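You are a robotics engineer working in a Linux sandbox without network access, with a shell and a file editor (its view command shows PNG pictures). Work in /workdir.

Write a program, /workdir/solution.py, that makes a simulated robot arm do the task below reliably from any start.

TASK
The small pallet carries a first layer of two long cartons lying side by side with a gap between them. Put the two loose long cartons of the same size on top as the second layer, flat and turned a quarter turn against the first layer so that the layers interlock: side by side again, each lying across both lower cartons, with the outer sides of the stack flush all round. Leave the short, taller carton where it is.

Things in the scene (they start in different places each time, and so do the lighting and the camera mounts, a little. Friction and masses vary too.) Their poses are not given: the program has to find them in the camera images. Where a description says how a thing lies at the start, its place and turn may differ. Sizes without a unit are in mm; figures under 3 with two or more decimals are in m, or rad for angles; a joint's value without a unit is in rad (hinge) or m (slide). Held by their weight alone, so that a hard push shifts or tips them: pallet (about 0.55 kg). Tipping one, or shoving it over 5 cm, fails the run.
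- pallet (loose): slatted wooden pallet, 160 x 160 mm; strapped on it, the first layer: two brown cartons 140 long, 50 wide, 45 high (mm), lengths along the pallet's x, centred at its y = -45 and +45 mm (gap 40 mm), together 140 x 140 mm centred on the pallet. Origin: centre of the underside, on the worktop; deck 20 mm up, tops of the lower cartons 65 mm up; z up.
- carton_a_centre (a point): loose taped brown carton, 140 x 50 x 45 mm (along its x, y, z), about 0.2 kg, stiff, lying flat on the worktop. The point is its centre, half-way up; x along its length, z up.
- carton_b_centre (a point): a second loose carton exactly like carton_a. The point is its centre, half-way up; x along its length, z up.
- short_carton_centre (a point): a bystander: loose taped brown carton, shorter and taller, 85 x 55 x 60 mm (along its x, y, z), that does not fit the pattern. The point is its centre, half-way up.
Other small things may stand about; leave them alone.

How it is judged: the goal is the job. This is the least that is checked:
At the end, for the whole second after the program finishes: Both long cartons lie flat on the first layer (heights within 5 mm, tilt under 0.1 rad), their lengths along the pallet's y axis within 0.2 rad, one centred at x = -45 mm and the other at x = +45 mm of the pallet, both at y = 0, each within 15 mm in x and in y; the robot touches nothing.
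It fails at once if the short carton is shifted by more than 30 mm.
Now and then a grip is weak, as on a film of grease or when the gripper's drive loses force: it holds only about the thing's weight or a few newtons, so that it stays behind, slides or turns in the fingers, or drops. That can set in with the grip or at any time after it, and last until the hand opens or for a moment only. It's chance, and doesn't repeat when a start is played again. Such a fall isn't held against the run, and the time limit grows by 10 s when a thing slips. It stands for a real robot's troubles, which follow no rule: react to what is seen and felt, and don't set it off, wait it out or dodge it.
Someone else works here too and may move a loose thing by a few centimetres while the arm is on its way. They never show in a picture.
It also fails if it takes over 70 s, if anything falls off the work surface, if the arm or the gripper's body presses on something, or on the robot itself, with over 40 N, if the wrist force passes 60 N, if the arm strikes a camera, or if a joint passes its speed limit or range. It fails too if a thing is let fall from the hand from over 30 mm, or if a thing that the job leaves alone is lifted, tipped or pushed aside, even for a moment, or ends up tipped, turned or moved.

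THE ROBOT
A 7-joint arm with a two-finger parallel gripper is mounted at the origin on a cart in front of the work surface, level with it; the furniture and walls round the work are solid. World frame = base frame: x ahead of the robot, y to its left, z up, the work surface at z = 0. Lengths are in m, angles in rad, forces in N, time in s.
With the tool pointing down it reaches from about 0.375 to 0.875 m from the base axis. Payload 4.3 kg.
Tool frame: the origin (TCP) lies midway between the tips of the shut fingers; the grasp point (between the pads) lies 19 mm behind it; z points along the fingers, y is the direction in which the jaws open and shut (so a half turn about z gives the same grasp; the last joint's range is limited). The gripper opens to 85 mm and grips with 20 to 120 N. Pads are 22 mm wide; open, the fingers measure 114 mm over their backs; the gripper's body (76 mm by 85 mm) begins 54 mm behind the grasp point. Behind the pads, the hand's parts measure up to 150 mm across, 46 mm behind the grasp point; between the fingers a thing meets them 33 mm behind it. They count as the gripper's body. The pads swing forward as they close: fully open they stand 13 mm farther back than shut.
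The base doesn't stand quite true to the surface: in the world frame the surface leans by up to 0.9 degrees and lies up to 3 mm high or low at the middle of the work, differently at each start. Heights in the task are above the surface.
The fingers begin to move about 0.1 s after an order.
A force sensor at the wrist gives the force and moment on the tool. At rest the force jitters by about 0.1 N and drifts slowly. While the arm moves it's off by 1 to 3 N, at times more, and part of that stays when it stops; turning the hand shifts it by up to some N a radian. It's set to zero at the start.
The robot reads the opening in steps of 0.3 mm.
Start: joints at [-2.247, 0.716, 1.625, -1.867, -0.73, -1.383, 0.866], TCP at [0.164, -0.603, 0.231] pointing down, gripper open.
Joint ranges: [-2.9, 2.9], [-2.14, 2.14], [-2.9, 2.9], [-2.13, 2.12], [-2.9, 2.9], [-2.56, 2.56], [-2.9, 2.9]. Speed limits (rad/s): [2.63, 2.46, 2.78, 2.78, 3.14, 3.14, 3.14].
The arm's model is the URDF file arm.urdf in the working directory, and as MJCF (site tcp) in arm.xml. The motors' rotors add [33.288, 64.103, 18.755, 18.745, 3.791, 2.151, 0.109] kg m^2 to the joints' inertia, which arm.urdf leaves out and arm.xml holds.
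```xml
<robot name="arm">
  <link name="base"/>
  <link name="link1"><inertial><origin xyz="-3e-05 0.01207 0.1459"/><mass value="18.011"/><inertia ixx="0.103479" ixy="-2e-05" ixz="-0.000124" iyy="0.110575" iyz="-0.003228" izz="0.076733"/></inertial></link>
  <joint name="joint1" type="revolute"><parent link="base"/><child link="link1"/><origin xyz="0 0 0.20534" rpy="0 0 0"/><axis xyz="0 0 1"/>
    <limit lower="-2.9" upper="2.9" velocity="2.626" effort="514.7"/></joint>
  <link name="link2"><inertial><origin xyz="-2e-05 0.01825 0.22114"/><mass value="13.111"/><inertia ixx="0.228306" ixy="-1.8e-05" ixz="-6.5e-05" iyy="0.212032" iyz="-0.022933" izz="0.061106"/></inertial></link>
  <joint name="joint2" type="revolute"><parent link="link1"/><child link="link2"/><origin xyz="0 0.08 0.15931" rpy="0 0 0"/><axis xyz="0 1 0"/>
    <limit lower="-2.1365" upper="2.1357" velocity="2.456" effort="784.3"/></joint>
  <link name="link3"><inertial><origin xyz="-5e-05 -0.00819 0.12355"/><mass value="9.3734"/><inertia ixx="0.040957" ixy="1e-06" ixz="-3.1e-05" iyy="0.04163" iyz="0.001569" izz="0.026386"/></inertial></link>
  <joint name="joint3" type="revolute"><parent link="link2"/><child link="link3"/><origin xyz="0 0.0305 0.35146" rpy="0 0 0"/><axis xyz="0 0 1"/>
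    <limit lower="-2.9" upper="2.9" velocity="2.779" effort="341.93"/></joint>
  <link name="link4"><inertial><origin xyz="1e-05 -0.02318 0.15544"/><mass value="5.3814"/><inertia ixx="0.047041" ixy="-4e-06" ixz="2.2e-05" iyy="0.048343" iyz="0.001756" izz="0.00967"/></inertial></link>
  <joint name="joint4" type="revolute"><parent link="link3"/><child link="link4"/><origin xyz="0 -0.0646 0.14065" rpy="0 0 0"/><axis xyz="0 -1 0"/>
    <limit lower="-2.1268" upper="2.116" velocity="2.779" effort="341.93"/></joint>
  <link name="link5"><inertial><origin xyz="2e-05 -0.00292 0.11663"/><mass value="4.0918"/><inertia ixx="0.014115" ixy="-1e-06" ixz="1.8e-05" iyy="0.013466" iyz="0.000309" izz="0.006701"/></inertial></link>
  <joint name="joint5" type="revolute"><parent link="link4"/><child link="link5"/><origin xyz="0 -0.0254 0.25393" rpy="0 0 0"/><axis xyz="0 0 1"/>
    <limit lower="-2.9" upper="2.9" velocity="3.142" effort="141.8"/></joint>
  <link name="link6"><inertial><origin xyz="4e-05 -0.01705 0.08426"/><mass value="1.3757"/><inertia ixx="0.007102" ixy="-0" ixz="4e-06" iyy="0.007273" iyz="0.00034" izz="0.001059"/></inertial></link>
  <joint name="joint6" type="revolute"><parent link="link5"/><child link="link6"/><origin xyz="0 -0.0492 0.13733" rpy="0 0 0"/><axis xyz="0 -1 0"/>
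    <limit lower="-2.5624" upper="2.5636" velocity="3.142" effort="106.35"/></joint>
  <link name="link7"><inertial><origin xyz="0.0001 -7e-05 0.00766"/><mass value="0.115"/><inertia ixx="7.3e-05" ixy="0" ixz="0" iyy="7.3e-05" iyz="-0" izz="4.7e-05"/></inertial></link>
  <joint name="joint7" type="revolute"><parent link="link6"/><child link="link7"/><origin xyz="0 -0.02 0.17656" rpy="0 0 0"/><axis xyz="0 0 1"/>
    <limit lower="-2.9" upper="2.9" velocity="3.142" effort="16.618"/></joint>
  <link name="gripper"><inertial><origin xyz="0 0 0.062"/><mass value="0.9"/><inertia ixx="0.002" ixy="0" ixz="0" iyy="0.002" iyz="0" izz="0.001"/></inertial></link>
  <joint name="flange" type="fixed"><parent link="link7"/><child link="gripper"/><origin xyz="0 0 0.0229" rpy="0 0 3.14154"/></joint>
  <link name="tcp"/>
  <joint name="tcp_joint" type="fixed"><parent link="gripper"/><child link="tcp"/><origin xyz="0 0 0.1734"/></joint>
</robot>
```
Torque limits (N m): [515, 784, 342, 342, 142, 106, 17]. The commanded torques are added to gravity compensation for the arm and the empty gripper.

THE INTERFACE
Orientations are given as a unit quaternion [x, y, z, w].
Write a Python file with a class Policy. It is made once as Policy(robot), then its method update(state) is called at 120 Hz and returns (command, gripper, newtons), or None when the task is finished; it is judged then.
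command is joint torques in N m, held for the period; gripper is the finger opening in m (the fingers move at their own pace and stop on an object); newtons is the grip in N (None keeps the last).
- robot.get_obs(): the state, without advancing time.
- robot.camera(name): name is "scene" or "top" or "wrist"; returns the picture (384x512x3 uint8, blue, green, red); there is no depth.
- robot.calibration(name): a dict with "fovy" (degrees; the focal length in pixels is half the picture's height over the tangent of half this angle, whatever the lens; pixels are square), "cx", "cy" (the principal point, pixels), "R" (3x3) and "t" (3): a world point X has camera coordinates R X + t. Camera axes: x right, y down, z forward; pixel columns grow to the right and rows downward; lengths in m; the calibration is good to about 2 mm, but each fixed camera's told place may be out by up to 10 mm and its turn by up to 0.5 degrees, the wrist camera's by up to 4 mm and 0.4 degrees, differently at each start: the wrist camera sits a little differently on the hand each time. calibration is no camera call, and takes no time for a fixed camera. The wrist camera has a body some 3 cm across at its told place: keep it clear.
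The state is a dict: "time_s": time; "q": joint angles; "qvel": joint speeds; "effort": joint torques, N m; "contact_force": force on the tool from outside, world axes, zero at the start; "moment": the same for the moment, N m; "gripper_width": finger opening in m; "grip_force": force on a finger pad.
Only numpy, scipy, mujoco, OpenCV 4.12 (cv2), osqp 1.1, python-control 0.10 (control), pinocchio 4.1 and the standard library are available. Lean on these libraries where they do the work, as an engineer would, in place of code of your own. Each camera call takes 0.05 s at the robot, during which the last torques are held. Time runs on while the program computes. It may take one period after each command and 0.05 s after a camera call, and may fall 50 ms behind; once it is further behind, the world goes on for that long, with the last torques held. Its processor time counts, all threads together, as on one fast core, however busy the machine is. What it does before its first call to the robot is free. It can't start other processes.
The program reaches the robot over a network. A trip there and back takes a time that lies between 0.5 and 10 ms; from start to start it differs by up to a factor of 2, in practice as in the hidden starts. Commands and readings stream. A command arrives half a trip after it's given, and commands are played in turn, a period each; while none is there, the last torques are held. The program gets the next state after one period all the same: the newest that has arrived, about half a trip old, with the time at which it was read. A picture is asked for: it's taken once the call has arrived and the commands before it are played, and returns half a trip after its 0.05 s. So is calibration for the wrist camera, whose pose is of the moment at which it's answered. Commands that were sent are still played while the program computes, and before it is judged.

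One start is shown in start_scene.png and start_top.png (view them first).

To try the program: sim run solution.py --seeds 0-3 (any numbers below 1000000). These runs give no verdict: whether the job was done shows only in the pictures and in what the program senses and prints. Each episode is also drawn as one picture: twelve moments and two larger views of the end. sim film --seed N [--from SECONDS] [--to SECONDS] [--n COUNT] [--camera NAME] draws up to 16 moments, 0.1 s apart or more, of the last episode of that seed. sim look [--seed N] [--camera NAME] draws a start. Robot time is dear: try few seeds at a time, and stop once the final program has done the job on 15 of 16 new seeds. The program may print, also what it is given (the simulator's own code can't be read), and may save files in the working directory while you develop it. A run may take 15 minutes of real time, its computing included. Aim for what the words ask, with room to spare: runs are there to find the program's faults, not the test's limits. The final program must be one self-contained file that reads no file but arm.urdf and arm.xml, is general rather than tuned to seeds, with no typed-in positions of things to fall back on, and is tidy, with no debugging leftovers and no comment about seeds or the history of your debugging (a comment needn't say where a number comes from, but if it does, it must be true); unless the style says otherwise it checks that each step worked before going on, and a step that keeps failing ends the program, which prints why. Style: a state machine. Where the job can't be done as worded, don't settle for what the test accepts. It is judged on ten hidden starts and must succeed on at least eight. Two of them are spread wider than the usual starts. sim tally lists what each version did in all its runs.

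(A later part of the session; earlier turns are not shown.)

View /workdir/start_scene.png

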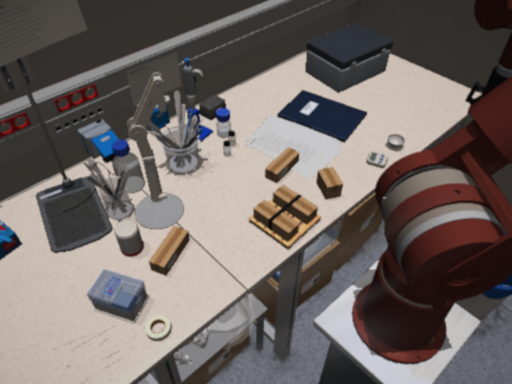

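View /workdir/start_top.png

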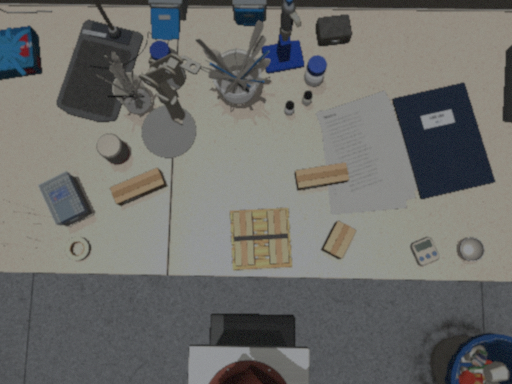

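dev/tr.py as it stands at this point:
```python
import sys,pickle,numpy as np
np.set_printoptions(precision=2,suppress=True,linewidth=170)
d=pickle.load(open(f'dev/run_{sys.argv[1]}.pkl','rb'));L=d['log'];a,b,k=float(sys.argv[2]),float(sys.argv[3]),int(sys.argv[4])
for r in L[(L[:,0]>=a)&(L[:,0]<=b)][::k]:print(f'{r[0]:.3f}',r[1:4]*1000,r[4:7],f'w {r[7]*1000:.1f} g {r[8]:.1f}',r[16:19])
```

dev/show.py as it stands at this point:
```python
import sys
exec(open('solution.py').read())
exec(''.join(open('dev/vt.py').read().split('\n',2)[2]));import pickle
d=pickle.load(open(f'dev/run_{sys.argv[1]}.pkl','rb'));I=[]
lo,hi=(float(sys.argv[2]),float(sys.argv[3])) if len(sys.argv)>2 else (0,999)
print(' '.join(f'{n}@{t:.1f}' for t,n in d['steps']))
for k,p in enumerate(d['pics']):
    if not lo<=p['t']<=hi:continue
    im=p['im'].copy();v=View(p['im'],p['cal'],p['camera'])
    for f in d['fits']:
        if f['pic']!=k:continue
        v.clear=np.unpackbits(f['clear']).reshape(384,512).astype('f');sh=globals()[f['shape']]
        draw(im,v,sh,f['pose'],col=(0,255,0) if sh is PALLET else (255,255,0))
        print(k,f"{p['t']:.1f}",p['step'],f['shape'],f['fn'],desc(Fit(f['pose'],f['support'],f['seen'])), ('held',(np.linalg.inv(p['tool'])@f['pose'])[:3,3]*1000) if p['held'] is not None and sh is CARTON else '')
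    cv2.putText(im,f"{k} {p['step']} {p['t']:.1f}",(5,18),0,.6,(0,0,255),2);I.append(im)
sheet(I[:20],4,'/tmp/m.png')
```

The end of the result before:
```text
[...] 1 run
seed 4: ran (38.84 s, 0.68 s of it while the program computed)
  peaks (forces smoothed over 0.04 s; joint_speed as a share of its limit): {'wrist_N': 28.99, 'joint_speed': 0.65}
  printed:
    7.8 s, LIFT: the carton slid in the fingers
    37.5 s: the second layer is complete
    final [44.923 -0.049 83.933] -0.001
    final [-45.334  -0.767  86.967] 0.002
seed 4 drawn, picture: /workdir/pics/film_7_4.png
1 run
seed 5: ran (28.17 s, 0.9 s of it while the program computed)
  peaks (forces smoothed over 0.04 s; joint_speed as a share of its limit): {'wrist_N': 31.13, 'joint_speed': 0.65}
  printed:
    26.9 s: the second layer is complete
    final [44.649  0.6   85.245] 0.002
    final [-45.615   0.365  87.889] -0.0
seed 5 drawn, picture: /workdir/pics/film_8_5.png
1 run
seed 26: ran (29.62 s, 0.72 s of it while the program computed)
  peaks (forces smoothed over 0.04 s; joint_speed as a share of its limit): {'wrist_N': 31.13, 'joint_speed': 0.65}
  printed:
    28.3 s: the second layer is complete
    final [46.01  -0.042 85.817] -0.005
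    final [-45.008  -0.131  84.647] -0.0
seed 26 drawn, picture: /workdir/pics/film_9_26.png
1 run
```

```bash
cd /workdir; python dev/tr.py 23 16.0 16.75 4; python dev/show.py 23 12 20; cp /tmp/m.png /tmp/m2.png; python dev/show.py 4; python dev/tr.py 4 6.2 7.5 4; cat > dev/peaks.py <<'E'
import sys,pickle,numpy as np
for s in sys.argv[1:]:
    d=pickle.load(open(f'dev/run_{s}.pkl','rb'));L=d['log'];st=d['steps']+[(999,'')]
    print(s,' '.join(f"{n}:{L[(L[:,0]>=a)&(L[:,0]<b),6].max():.0f}" for (a,n),(b,_) in zip(st,st[1:]) if ((L[:,0]>=a)&(L[:,0]<b)).any() and L[(L[:,0]>=a)&(L[:,0]<b),6].max()>4))
E
python dev/peaks.py 23 4 5 26
```

View /tmp/m.png

View /tmp/m2.png

View /workdir/pics/film_6_23.png

```text
16.000 [583.17 351.4   42.68] [-8.51 -2.71 -0.15] w 73.9 g 0.0 [ 0.02 -0.05  0.01]
16.033 [583.17 351.4   42.09] [-8.12 -2.8  -0.26] w 73.9 g 0.0 [ 0.02 -0.04  0.  ]
16.067 [583.16 351.41  41.49] [-8.4  -2.97 -0.42] w 73.9 g 0.0 [ 0.03 -0.04  0.  ]
16.100 [583.15 351.41  40.89] [-7.99 -2.96  0.04] w 73.9 g 0.0 [ 0.02 -0.04  0.01]
16.133 [583.14 351.42  40.29] [-8.04 -2.83  0.03] w 73.9 g 0.0 [ 0.01 -0.03  0.  ]
16.167 [583.13 351.42  39.69] [-8.05 -2.64 -0.19] w 73.9 g 0.0 [ 0.01 -0.04  0.01]
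16.200 [583.14 351.42  39.09] [-7.84 -2.38  1.7 ] w 73.9 g 0.7 [ 0.07 -0.19  0.  ]
16.233 [583.17 351.4   38.64] [-6.05 -1.25 10.78] w 73.9 g 4.5 [ 0.45 -1.01  0.04]
16.267 [583.19 351.41  38.7 ] [-6.84 -1.89  9.18] w 73.9 g 3.4 [ 0.31 -0.71  0.03]
16.300 [583.18 351.4   38.67] [-6.61 -1.57  9.5 ] w 73.9 g 3.7 [ 0.35 -0.81  0.03]
16.333 [583.19 351.42  38.78] [-6.95 -1.92  5.63] w 73.9 g 2.5 [ 0.25 -0.56  0.02]
16.367 [583.3  351.42  39.63] [-7.88 -2.85 -1.03] w 73.9 g 0.0 [ 0.01 -0.05  0.  ]
16.400 [583.32 351.34  41.4 ] [-8.5  -2.98 -0.94] w 73.9 g 0.0 [ 0.01 -0.04  0.01]
16.433 [583.23 351.2   43.92] [-8.37 -2.97 -0.67] w 73.9 g 0.0 [ 0.02 -0.05  0.  ]
16.467 [583.08 351.    46.77] [-7.94 -2.8  -0.56] w 73.9 g 0.0 [ 0.   -0.05 -0.01]
16.500 [582.95 350.87  49.75] [-8.18 -2.91 -0.56] w 73.9 g 0.0 [ 0.02 -0.03 -0.  ]
16.533 [582.9  350.81  52.62] [-8.12 -3.01  0.48] w 73.9 g 0.0 [ 0.02 -0.04  0.  ]
16.567 [582.88 350.8   54.83] [-8.37 -3.02  0.71] w 73.9 g 0.0 [ 0.02 -0.05  0.01]
16.600 [582.86 350.8   56.14] [-8.43 -2.47  0.57] w 73.9 g 0.0 [ 0.02 -0.06  0.  ]
16.633 [582.81 350.76  56.61] [-8.55 -2.86  0.01] w 73.9 g 0.0 [ 0.01 -0.04 -0.  ]
16.667 [582.82 350.78  56.65] [-8.29 -2.6  -0.25] w 73.9 g 0.0 [ 0.02 -0.05 -0.  ]
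16.700 [582.82 350.77  56.65] [-8.23 -2.8  -0.24] w 73.9 g 0.0 [ 0.02 -0.06 -0.01]
16.733 [582.81 350.78  56.64] [-8.42 -2.66 -0.41] w 73.9 g 0.0 [ 0.02 -0.04 -0.  ]
survey@0.0 choose@0.0 approach@0.5 align@2.6 grasp@3.7 lift@6.9 carry@7.7 aim@9.1 lower@9.6 release@11.1 inspect@12.1 choose@13.2 approach@13.3 align@14.4 grasp@15.1 approach@16.7 align@17.4 grasp@18.1 approach@19.8 align@20.4 grasp@21.1 approach@22.8 align@23.4 grasp@24.2 approach@25.8 align@26.5 grasp@27.2
6 13.2 inspect PALLET locate [557.8275  70.7905   4.236 ] [0.0008 0.0019 2.5245] sup 0.80 n 359 
6 13.2 inspect CARTON locate [594.0754  45.1731  90.8986] [ 0.0006 -0.0003 -2.1854] sup 0.87 n 187 
7 14.4 approach CARTON locate [583.116  351.3713  24.5173] [0.     0.0003 1.969 ] sup 0.91 n 163 
8 15.1 align CARTON locate [583.0152 351.2342  23.8888] [-0.0001  0.0008  1.9695] sup 0.86 n 147 
9 17.4 approach CARTON locate [583.4157 350.8005  24.2444] [-0.0002  0.0013  1.9673] sup 0.91 n 164 
10 18.1 align CARTON locate [583.0003 351.079   24.2539] [-0.0003  0.0018  1.9696] sup 0.85 n 147 
survey@0.0 choose@0.0 approach@0.5 align@2.6 grasp@3.7 lift@6.9 put_back@7.8 release@12.1 approach@13.1 align@13.7 grasp@14.4 lift@17.6 carry@18.4 aim@19.6 lower@20.9 release@22.8 inspect@23.9 choose@24.9 approach@25.1 align@26.3 grasp@27.0 lift@30.2 carry@31.1 aim@32.7 lower@33.4 release@35.3 inspect@36.3 choose@37.4
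0 0.0 survey PALLET locate [558.6886 -28.5959  -0.0127] [ 0.     -0.0001  2.4638] sup 0.78 n 658 
0 0.0 survey CARTON locate [ 584.3931 -209.523    22.494 ] [-0.   -0.    0.29] sup 0.92 n 198 
0 0.0 survey CARTON locate [513.7527 352.4558  22.4962] [-0.      0.      0.7228] sup 0.89 n 198 
0 0.0 survey SHORT_CARTON locate [ 417.0768 -291.8023   29.9997] [ 0.0001 -0.      2.8069] sup 0.85 n 155 
1 2.6 approach CARTON locate [ 595.3552 -212.3249   20.6861] [ 0.0001 -0.      0.2954] sup 0.92 n 162 
2 3.7 align CARTON locate [ 594.7574 -212.3992   20.535 ] [0.0002 0.0001 0.2962] sup 0.87 n 147 
3 7.8 lift CARTON refine [ 593.9675 -214.2505  122.0961] [0.0004 0.0005 0.2937] sup 0.49 n 85 ('held', array([  0.9446,  -1.4206, -13.116 ]))
3 7.8 lift CARTON locate [ 593.7256 -211.464   109.6028] [0.0012 0.0087 0.2985] sup 0.86 n 93 ('held', array([ 0.3602,  1.3098, -0.6216]))
4 13.7 approach CARTON locate [ 584.8928 -210.1928   20.2252] [0.0001 0.0002 0.2911] sup 0.90 n 163 
5 14.4 align CARTON locate [ 584.4059 -210.2266   20.4449] [0.0002 0.0006 0.2909] sup 0.86 n 147 
6 18.4 lift CARTON refine [ 583.7915 -209.2654  121.1829] [0.0004 0.0015 0.291 ] sup 0.89 n 89 ('held', array([ -0.2036,   1.1996, -12.1651]))
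6 18.4 lift CARTON locate [ 583.7988 -209.1602  120.3773] [0.0005 0.0062 0.2915] sup 0.91 n 89 ('held', array([ -0.2415,   1.298 , -11.3595]))
7 19.6 carry CARTON refine [522.3857   0.2889 122.1638] [0.0004 0.0022 0.8947] sup 0.88 n 89 ('held', array([ -0.2321,   1.2706, -11.7778]))
7 19.6 carry CARTON locate [522.3643   0.2889 122.0226] [0.0005 0.0066 0.8954] sup 0.88 n 89 ('held', array([ -0.2189,   1.2872, -11.6366]))
7 19.6 carry PALLET locate [566.4695 -31.6399  -0.5213] [ 0.0004 -0.0011  2.4772] sup 0.83 n 280 
8 20.9 aim CARTON refine [601.8921 -59.1126  99.0386] [0.0018 0.0019 0.9064] sup 0.89 n 89 ('held', array([ -0.2407,   1.2129, -11.9339]))
8 20.9 aim CARTON locate [600.6311 -59.985   96.6818] [0.0029 0.0555 0.916 ] sup 0.76 n 91 ('held', array([ 1.223 ,  1.6616, -9.5756]))
9 24.9 inspect PALLET locate [566.5321 -31.8741  -0.0309] [ 0.001  -0.0009  2.4748] sup 0.82 n 358 
9 24.9 inspect CARTON locate [603.1571 -59.2853  84.8438] [ 0.0009 -0.0002  0.9101] sup 0.86 n 175 
10 26.3 approach CARTON locate [518.941  351.8546  21.0633] [0.     0.0002 0.7313] sup 0.92 n 163 
11 27.0 align CARTON locate [518.5562 351.6923  20.2942] [0.0002 0.0004 0.7318] sup 0.84 n 152 
12 31.1 lift CARTON refine [518.0695 352.1783 148.4018] [0.0001 0.0008 0.7315] sup 0.86 n 89 ('held', array([ -0.2721,   1.1074, -11.974 ]))
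12 31.1 lift CARTON locate [515.8205 351.1036 144.779 ] [0.0017 0.0768 0.7473] sup 0.64 n 92 ('held', array([ 2.1174,  1.8088, -8.3497]))
13 32.7 carry CARTON refine [530.2814  -3.1428 149.5303] [0.0014 0.0014 0.904 ] sup 0.91 n 89 ('held', array([ -0.3509,   1.2166, -11.6571]))
13 32.7 carry CARTON locate [530.2243  -3.071  149.1928] [0.0016 0.0067 0.9054] sup 0.90 n 89 ('held', array([ -0.3721,   1.3054, -11.3194]))
13 32.7 carry PALLET locate [566.515  -31.7121   0.0243] [ 0.0017 -0.0011  2.4748] sup 0.85 n 198 
14 33.4 aim CARTON refine [531.3544  -3.7818  99.4591] [0.0012 0.0024 0.9045] sup 0.83 n 89 ('held', array([ -0.3708,   1.2287, -11.5987]))
14 33.4 aim CARTON locate [529.8938  -6.2616 101.3752] [ 0.0011 -0.0314  0.8994] sup 0.71 n 91 ('held', array([  2.4842,   0.841 , -13.51  ]))
15 37.4 inspect PALLET locate [566.4527 -31.8572   0.0052] [ 0.0019 -0.0012  2.4758] sup 0.80 n 228 
15 37.4 inspect CARTON locate [531.3304  -4.0067  83.991 ] [ 0.     -0.0001  0.9043] sup 0.92 n 188 
15 37.4 inspect CARTON locate [602.7625 -59.1878  86.9174] [ 0.0013 -0.0003  0.907 ] sup 0.85 n 174 
6.200 [ 594.87 -212.32   11.6 ] [1.02 4.19 0.01] w 73.9 g 0.0 [ 0.12 -0.03  0.02]
6.233 [ 594.85 -212.31   11.  ] [ 0.95  3.88 -0.05] w 73.9 g 0.0 [ 0.13 -0.03  0.02]
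6.267 [ 594.83 -212.32   10.39] [0.9  3.82 0.07] w 73.9 g 0.0 [ 0.12 -0.03  0.02]
6.300 [ 594.8  -212.32    9.79] [0.74 3.78 0.25] w 73.9 g 0.0 [ 0.12 -0.02  0.02]
6.333 [ 594.78 -212.32    9.18] [0.49 3.78 0.16] w 73.9 g 0.0 [ 0.12 -0.03  0.02]
6.367 [ 594.75 -212.33    8.58] [0.57 3.69 0.25] w 73.9 g 0.0 [ 0.12 -0.02  0.02]
6.400 [ 594.71 -212.32    7.98] [0.98 3.51 0.25] w 73.9 g 0.0 [ 0.11 -0.03  0.02]
6.433 [ 594.68 -212.31    7.48] [ 0.59  3.57 -0.17] w 73.9 g 0.0 [ 0.11 -0.03  0.02]
6.467 [ 594.66 -212.27    7.15] [ 0.75  3.63 -0.15] w 73.9 g 0.0 [ 0.12 -0.03  0.02]
6.500 [ 594.6  -212.25    7.01] [ 0.72  3.91 -0.24] w 73.9 g 0.0 [ 0.12 -0.02  0.02]
6.533 [ 594.61 -212.26    7.03] [0.89 3.68 0.3 ] w 73.9 g 0.0 [ 0.12 -0.03  0.02]
6.567 [ 594.6  -212.25    7.02] [0.77 3.88 0.16] w 73.9 g 0.0 [ 0.12 -0.03  0.02]
6.600 [ 594.61 -212.26    7.02] [0.85 3.9  0.28] w 73.9 g 0.0 [ 0.12 -0.02  0.02]
6.633 [ 594.61 -212.25    7.02] [0.77 3.69 0.2 ] w 73.9 g 0.0 [ 0.12 -0.03  0.02]
6.667 [ 594.61 -212.25    7.02] [ 0.87  3.78 -0.02] w 71.5 g 0.0 [ 0.11 -0.03  0.02]
6.700 [ 594.61 -212.25    7.02] [0.83 3.74 0.14] w 67.0 g 0.0 [ 0.12 -0.03  0.02]
6.733 [ 594.61 -212.25    7.02] [0.9  3.84 0.16] w 62.3 g 0.0 [ 0.12 -0.03  0.02]
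6.767 [ 594.6  -212.25    7.02] [0.83 3.77 0.26] w 57.5 g 0.0 [ 0.12 -0.02  0.02]
6.800 [ 594.61 -212.25    7.02] [0.83 3.85 0.27] w 52.5 g 0.0 [ 0.11 -0.03  0.03]
6.833 [ 594.63 -212.27    7.09] [-1.57  4.35  7.33] w 49.8 g 19.8 [0.18 0.42 0.01]
6.867 [ 594.62 -212.27    7.08] [-0.73  5.6  13.06] w 49.8 g 20.5 [0.42 0.25 0.01]
6.900 [ 594.62 -212.27    7.08] [-0.63  5.64 14.64] w 49.8 g 20.7 [0.4  0.25 0.  ]
6.933 [ 594.62 -212.27    7.08] [-0.67  5.62 15.04] w 49.8 g 20.7 [ 0.4   0.25 -0.01]
6.967 [ 594.63 -212.28    7.16] [-4.31  8.86 33.44] w 49.3 g 57.7 [ 1.03  0.92 -0.  ]
7.000 [ 594.63 -212.27    7.23] [-2.92  5.92 13.27] w 49.3 g 59.5 [ 0.5   0.66 -0.03]
7.033 [ 594.63 -212.34    7.79] [ 1.1   3.93 -2.36] w 49.3 g 61.7 [ 0.13 -0.05  0.01]
7.067 [ 594.49 -212.5     9.21] [ 0.57  3.52 -2.83] w 49.3 g 61.7 [ 0.12 -0.03  0.02]
7.100 [ 594.28 -212.68   11.76] [ 0.62  3.72 -2.97] w 49.8 g 22.0 [ 0.13 -0.02  0.02]
7.133 [ 594.05 -212.87   15.6 ] [ 1.19  3.59 -3.08] w 49.8 g 15.3 [ 0.12 -0.02  0.02]
7.167 [ 593.92 -212.98   20.82] [ 0.76  3.62 -2.54] w 49.8 g 13.0 [ 0.12 -0.02  0.01]
7.200 [ 593.91 -212.98   27.36] [ 0.35  3.68 -3.43] w 49.0 g 63.7 [ 0.11 -0.01  0.02]
7.233 [ 593.83 -212.92   35.07] [ 0.43  3.31 -2.64] w 49.0 g 62.8 [ 0.12 -0.02  0.02]
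7.267 [ 593.81 -212.82   43.74] [ 0.88  4.46 -1.7 ] w 49.0 g 62.8 [ 0.12 -0.03  0.02]
7.300 [ 593.86 -212.71   53.04] [ 2.22  3.71 -1.35] w 49.0 g 62.8 [ 0.12 -0.03  0.02]
7.333 [ 593.94 -212.61   62.57] [ 1.86  4.44 -0.95] w 49.0 g 62.8 [ 0.12 -0.03  0.02]
7.367 [ 594.04 -212.52   71.87] [ 1.13  3.63 -1.25] w 49.0 g 62.8 [ 0.13 -0.03  0.02]
7.400 [ 594.12 -212.46   80.54] [ 0.72  3.84 -0.64] w 49.0 g 62.8 [ 0.12 -0.02  0.02]
7.433 [ 594.21 -212.41   88.27] [ 0.73  4.3  -0.79] w 49.0 g 62.8 [ 0.12 -0.02  0.02]
7.467 [ 594.29 -212.41   94.84] [ 1.06  4.52 -0.04] w 49.0 g 62.8 [ 0.12 -0.02  0.02]
7.500 [ 594.36 -212.43  100.1 ] [0.32 3.8  0.04] w 49.0 g 62.8 [ 0.13 -0.02  0.03]
23 grasp:20 lift:47 grasp:11 grasp:10 grasp:11 grasp:9 grasp:10
4 grasp:20 lift:42 put_back:14 release:9 grasp:19 lift:42 lower:12 release:10 grasp:21 lift:39 lower:13 release:10
5 grasp:19 lift:32 grasp:21 lift:41 lower:11 release:8
26 grasp:23 lift:44 lower:8 grasp:18 lift:43
```

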